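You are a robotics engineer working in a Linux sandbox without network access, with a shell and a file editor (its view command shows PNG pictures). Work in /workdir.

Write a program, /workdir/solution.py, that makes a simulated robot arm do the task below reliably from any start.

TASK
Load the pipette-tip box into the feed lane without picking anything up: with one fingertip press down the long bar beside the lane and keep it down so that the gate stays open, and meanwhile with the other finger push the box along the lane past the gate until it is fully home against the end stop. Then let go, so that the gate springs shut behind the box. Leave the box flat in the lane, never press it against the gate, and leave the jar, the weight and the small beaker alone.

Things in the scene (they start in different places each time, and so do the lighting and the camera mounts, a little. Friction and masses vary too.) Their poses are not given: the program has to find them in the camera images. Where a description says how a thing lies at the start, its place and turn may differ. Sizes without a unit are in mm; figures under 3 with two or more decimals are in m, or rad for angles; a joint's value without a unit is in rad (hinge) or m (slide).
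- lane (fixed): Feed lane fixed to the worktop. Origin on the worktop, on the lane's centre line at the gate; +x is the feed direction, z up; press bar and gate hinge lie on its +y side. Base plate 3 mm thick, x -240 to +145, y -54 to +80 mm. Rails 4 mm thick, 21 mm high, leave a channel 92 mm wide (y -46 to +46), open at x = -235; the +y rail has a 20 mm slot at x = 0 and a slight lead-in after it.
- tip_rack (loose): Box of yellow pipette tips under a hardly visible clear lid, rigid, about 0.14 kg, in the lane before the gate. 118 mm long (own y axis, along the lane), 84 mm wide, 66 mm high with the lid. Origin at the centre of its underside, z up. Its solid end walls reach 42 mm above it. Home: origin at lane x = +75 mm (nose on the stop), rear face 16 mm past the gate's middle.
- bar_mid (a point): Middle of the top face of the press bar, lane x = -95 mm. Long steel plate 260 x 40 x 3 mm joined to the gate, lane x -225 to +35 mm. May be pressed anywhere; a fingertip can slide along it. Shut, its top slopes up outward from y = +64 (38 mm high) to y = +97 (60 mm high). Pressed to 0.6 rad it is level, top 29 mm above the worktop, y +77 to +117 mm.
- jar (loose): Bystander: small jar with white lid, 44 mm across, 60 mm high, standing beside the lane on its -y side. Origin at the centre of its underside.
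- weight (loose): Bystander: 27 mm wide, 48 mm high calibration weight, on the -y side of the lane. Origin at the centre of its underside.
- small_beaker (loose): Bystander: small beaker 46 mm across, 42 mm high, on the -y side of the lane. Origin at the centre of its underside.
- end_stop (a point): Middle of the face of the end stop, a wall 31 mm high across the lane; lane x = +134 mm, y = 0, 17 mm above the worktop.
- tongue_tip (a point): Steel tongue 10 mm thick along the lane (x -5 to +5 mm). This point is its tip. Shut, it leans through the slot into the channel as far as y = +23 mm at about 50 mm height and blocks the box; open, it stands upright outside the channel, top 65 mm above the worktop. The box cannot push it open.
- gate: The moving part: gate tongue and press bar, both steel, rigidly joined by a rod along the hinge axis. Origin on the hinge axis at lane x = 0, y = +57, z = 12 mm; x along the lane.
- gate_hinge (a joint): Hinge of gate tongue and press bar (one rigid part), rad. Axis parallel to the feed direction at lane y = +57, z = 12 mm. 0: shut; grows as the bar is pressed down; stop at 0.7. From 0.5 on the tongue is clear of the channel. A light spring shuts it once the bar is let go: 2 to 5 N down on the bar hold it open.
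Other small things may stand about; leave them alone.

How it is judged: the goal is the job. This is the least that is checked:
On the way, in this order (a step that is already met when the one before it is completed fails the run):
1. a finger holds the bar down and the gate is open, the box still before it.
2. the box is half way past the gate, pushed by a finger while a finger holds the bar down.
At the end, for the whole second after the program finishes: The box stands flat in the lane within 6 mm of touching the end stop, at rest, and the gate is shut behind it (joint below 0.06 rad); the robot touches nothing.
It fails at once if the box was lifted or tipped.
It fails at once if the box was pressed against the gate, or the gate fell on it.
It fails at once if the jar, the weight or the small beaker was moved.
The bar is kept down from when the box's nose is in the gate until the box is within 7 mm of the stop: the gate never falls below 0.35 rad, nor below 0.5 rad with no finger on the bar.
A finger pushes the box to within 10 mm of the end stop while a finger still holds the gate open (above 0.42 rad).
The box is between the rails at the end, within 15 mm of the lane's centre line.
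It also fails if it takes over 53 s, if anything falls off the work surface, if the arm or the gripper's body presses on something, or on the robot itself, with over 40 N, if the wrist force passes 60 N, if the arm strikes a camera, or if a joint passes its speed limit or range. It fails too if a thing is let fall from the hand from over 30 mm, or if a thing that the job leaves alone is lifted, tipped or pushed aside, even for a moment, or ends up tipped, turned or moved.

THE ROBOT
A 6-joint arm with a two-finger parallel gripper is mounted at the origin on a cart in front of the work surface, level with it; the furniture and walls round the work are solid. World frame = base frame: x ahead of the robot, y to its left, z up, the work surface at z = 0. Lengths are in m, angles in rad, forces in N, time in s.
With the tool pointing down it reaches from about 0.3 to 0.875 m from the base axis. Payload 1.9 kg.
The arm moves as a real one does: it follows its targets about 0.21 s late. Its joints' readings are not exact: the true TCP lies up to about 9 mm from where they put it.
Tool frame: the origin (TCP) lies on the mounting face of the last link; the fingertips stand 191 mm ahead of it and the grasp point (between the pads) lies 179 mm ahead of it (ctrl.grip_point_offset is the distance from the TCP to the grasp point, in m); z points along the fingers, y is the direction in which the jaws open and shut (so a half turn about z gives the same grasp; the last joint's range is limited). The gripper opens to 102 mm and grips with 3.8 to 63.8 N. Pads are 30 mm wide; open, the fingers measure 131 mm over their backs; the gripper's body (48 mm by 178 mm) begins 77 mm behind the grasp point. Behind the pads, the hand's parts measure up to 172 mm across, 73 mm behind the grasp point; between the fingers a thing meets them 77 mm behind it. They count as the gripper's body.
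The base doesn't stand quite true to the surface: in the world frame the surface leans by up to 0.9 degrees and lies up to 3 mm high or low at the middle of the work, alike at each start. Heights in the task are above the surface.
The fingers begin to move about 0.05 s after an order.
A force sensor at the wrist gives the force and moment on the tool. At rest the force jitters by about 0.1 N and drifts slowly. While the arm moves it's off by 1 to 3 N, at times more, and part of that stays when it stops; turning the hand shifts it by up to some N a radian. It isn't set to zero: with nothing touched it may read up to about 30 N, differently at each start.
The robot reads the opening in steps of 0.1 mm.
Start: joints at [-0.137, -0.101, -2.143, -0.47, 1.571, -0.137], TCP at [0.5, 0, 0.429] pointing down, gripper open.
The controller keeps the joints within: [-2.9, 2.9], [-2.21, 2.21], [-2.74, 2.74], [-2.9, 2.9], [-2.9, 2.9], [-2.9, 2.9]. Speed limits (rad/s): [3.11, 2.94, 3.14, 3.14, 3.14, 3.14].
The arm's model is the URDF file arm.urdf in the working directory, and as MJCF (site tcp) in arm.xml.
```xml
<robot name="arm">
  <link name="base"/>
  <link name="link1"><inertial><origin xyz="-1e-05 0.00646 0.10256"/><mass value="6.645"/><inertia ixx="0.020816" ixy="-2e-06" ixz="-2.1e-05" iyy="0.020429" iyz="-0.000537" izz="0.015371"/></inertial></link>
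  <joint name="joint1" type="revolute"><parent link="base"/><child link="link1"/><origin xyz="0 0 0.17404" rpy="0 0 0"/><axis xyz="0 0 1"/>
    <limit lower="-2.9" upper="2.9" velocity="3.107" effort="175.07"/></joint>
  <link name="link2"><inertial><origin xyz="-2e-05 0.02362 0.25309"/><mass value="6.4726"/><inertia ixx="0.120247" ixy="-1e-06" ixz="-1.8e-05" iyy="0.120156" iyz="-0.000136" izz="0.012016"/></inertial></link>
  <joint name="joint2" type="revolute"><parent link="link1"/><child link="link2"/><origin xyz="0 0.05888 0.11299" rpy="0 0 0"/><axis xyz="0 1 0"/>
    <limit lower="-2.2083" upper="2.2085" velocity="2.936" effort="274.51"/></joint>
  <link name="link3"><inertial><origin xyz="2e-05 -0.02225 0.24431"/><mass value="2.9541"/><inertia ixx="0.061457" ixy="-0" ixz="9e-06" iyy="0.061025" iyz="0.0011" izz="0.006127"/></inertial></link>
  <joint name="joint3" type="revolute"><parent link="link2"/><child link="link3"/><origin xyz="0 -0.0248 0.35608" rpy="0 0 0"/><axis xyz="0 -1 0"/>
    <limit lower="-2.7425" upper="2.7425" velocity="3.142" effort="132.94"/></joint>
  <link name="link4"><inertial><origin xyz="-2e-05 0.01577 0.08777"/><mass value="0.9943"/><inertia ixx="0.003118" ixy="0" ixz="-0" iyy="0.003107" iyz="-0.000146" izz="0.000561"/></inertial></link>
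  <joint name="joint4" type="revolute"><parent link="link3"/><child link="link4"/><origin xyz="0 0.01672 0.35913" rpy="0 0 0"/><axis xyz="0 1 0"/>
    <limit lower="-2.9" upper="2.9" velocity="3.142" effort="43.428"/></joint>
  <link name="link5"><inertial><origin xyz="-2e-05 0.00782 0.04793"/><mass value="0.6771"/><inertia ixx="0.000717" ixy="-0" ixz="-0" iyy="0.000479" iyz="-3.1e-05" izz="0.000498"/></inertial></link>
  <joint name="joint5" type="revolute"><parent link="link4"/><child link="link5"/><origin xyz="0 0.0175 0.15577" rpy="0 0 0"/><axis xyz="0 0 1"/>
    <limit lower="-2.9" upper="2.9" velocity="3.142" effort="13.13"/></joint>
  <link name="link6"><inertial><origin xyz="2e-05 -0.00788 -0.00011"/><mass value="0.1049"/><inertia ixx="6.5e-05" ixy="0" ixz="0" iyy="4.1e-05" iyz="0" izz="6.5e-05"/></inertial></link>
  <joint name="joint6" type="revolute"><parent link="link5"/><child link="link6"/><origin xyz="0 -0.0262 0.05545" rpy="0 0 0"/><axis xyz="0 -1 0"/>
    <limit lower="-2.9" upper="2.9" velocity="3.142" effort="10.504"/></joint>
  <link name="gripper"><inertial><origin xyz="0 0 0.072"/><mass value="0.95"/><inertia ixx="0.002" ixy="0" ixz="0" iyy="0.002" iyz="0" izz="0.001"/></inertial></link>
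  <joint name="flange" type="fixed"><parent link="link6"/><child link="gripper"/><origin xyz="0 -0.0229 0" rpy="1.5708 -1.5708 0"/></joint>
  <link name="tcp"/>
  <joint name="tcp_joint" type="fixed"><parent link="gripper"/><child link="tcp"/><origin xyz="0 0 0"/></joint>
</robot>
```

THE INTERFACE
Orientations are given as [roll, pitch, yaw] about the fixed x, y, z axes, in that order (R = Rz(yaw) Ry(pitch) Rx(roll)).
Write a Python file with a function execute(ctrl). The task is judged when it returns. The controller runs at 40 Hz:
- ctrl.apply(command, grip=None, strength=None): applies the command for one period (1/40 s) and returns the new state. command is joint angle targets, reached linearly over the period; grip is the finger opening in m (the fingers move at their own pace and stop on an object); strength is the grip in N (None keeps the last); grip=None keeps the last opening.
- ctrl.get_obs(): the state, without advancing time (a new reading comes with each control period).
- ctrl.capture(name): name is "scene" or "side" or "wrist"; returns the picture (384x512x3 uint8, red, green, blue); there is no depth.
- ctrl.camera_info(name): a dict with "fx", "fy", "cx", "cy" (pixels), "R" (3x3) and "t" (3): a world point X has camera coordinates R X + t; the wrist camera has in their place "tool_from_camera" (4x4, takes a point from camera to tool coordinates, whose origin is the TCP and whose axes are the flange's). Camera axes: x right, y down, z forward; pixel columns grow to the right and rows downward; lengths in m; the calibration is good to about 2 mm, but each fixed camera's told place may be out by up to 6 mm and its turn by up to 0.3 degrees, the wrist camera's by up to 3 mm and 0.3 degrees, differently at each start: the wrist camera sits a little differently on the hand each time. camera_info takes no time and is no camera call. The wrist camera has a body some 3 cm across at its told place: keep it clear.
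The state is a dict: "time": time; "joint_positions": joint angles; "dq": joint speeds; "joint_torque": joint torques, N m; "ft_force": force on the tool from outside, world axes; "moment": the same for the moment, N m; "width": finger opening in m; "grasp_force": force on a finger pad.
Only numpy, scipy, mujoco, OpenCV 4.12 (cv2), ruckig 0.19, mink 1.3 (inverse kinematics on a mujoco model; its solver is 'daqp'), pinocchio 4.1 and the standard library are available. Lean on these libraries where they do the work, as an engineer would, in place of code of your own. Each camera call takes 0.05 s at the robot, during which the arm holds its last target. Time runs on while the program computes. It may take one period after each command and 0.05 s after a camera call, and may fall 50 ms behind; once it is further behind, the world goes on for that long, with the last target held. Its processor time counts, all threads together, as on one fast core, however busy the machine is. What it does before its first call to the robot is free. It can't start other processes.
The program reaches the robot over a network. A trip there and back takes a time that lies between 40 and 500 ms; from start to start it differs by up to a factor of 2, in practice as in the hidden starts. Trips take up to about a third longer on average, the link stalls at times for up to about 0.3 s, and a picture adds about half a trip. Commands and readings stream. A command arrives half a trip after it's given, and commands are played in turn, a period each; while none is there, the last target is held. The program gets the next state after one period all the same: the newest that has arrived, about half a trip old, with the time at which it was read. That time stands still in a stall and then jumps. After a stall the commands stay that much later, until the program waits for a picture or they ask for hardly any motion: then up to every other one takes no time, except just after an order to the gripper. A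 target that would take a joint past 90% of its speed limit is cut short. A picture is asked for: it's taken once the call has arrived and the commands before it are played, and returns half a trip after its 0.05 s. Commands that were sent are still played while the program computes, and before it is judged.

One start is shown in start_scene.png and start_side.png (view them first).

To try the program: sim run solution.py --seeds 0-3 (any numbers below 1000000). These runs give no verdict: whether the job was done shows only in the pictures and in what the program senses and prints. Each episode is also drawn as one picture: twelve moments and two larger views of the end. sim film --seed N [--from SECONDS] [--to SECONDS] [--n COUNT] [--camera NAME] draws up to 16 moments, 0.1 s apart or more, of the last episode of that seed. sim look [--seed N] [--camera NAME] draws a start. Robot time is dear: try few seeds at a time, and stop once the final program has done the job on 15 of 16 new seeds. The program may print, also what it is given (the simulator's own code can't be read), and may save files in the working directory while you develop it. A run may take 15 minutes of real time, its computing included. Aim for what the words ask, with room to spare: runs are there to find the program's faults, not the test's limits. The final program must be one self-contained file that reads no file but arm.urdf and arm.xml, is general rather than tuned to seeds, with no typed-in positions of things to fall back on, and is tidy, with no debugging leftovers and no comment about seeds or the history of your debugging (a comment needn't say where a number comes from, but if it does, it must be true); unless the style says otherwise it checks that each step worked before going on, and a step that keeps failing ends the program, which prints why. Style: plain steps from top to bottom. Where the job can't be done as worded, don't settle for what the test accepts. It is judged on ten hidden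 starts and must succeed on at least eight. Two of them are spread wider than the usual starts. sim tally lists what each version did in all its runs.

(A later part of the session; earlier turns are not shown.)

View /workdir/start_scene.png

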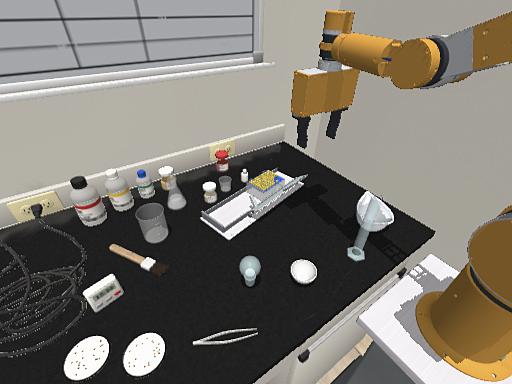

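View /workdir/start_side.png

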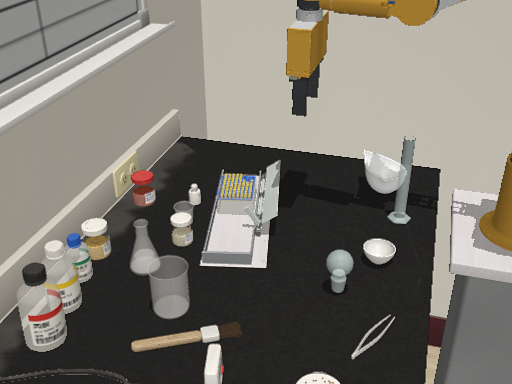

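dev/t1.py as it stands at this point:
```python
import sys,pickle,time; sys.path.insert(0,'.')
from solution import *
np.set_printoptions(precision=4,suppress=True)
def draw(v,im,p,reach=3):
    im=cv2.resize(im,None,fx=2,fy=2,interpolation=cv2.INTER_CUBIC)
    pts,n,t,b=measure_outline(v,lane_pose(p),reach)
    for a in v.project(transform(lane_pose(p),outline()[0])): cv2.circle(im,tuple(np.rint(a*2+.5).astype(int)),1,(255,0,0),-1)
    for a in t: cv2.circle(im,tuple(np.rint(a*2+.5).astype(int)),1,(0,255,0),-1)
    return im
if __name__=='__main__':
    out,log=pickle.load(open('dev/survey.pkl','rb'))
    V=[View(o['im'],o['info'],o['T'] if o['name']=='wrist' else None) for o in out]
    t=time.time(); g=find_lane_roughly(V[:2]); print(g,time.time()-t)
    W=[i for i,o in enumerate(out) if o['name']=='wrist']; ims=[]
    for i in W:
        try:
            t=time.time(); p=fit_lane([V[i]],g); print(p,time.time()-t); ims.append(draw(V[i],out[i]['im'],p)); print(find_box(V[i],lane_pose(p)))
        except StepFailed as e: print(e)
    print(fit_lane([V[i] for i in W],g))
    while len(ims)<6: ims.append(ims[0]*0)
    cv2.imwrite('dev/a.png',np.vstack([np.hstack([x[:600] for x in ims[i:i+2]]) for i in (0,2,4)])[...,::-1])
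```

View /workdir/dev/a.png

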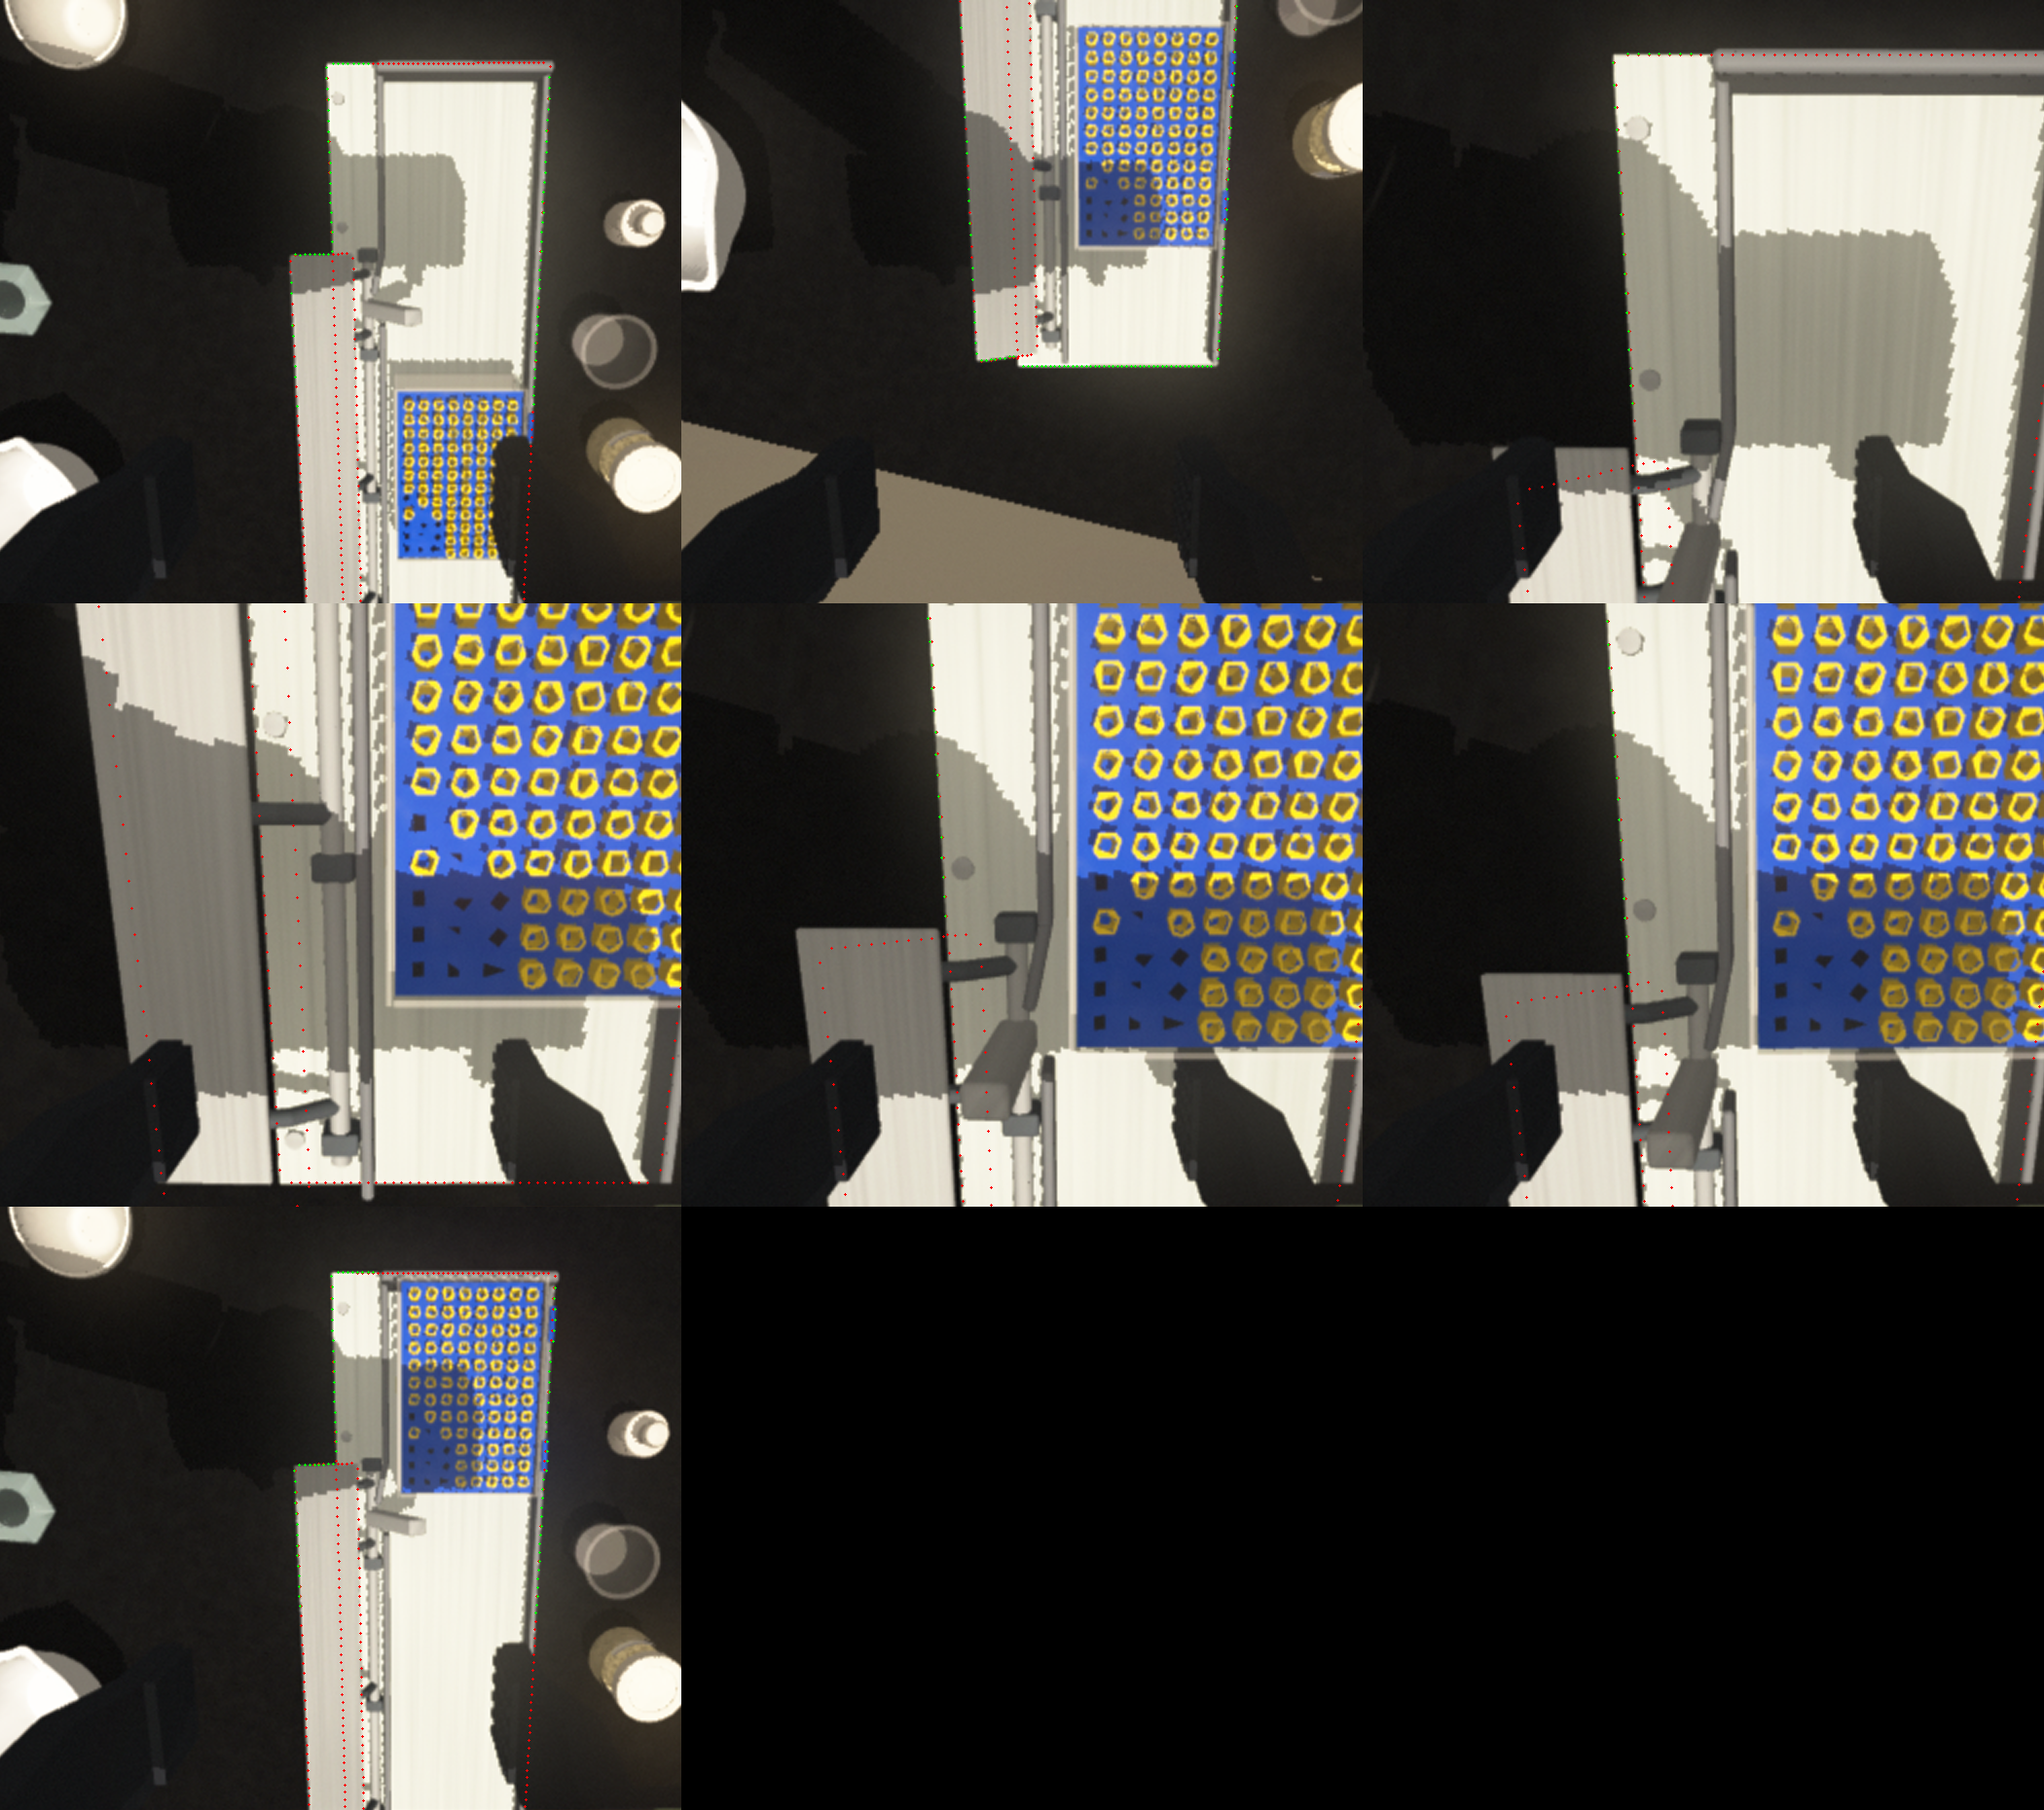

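```bash
cd /workdir; for c in scene side; do for s in $(seq 9 40); do sim look --seed $s --camera $c; done | awk '{print $2}' > dev/l_$c.txt; done; cat > dev/m.py <<'E'
from t1 import *
info=dict(fx=1,fy=1,cx=0,cy=0,R=np.eye(3),t=np.zeros(3))
for c,(r0,r1,c0,c1) in (('scene',(130,270,170,420)),('side',(110,320,130,470))):
    T=[];L=[]
    for l in open(f'dev/l_{c}.txt'):
        im=cv2.imread(l.strip())[...,::-1].copy(); v=View(im,info)
        L.append(int(np.median(v.value[r0+40:r1,c0:c1])))
        im[v.blue]=(0,255,255); im[v.yellow]=(255,0,255)
        T.append(cv2.resize(im[r0:r1,c0:c1],(400,240),interpolation=cv2.INTER_NEAREST))
    T+= [T[0]*0]*3; print(L)
    cv2.imwrite(f'dev/m_{c}.png',np.vstack([np.hstack(T[i:i+5]) for i in range(0,35,5)])[...,::-1])
log,pics,R=pickle.load(open('dev/run0.pkl','rb'))
c=mink.Configuration(mujoco.MjModel.from_xml_path('arm.xml'))
def fk(q): c.update(np.array(q)); return c.get_transform_frame_to_world('tcp','site').as_matrix()
V=[View(im,i,fk(o['joint_positions'])) for n,im,i,o in pics[2:4]]
rng=np.random.default_rng(0)
for a in (0.015,0.025,0.035):
    E=[]
    for k in range(30):
        g=R['g'].copy(); g[:2]=R['p'][:2]+rng.uniform(-a,a,2); g[5]+=rng.uniform(-1,1)*a*3
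        try: E.append(np.abs(fit_lane(V,g)-R['p']).max())
        except StepFailed: E.append(-1)
    print(a,np.array(E))
E
python dev/m.py
```

View /workdir/dev/m_scene.png

View /workdir/dev/m_side.png

```text
[34, 63, 34, 44, 38, 64, 40, 36, 33, 50, 37, 42, 38, 56, 49, 32, 39, 35, 39, 54, 37, 37, 57, 40, 56, 54, 32, 35, 48, 31, 46, 35]
[51, 71, 60, 35, 42, 46, 38, 40, 39, 45, 38, 45, 40, 62, 38, 38, 56, 42, 40, 39, 56, 43, 44, 46, 58, 54, 38, 52, 57, 38, 60, 42]
0.015 [0. 0. 0. 0. 0. 0. 0. 0. 0. 0. 0. 0. 0. 0. 0. 0. 0. 0. 0. 0. 0. 0. 0. 0.
 0. 0. 0. 0. 0. 0.]
0.025 [0.     0.     0.     0.     0.     0.     0.     0.     0.     0.
 0.     0.     0.     0.     0.     0.     0.     0.     0.     0.
 0.     0.     0.     0.     0.     0.     0.     0.     0.0001 0.0001]
0.035 [ 0.      0.      0.      0.      0.0001  0.      0.0002  0.      0.0001
  0.      0.      0.      0.      0.      0.0001  0.      0.      0.
  0.      0.0001  0.0347  0.      0.0001  0.     -1.      0.      0.
  0.      0.      0.0001]
```

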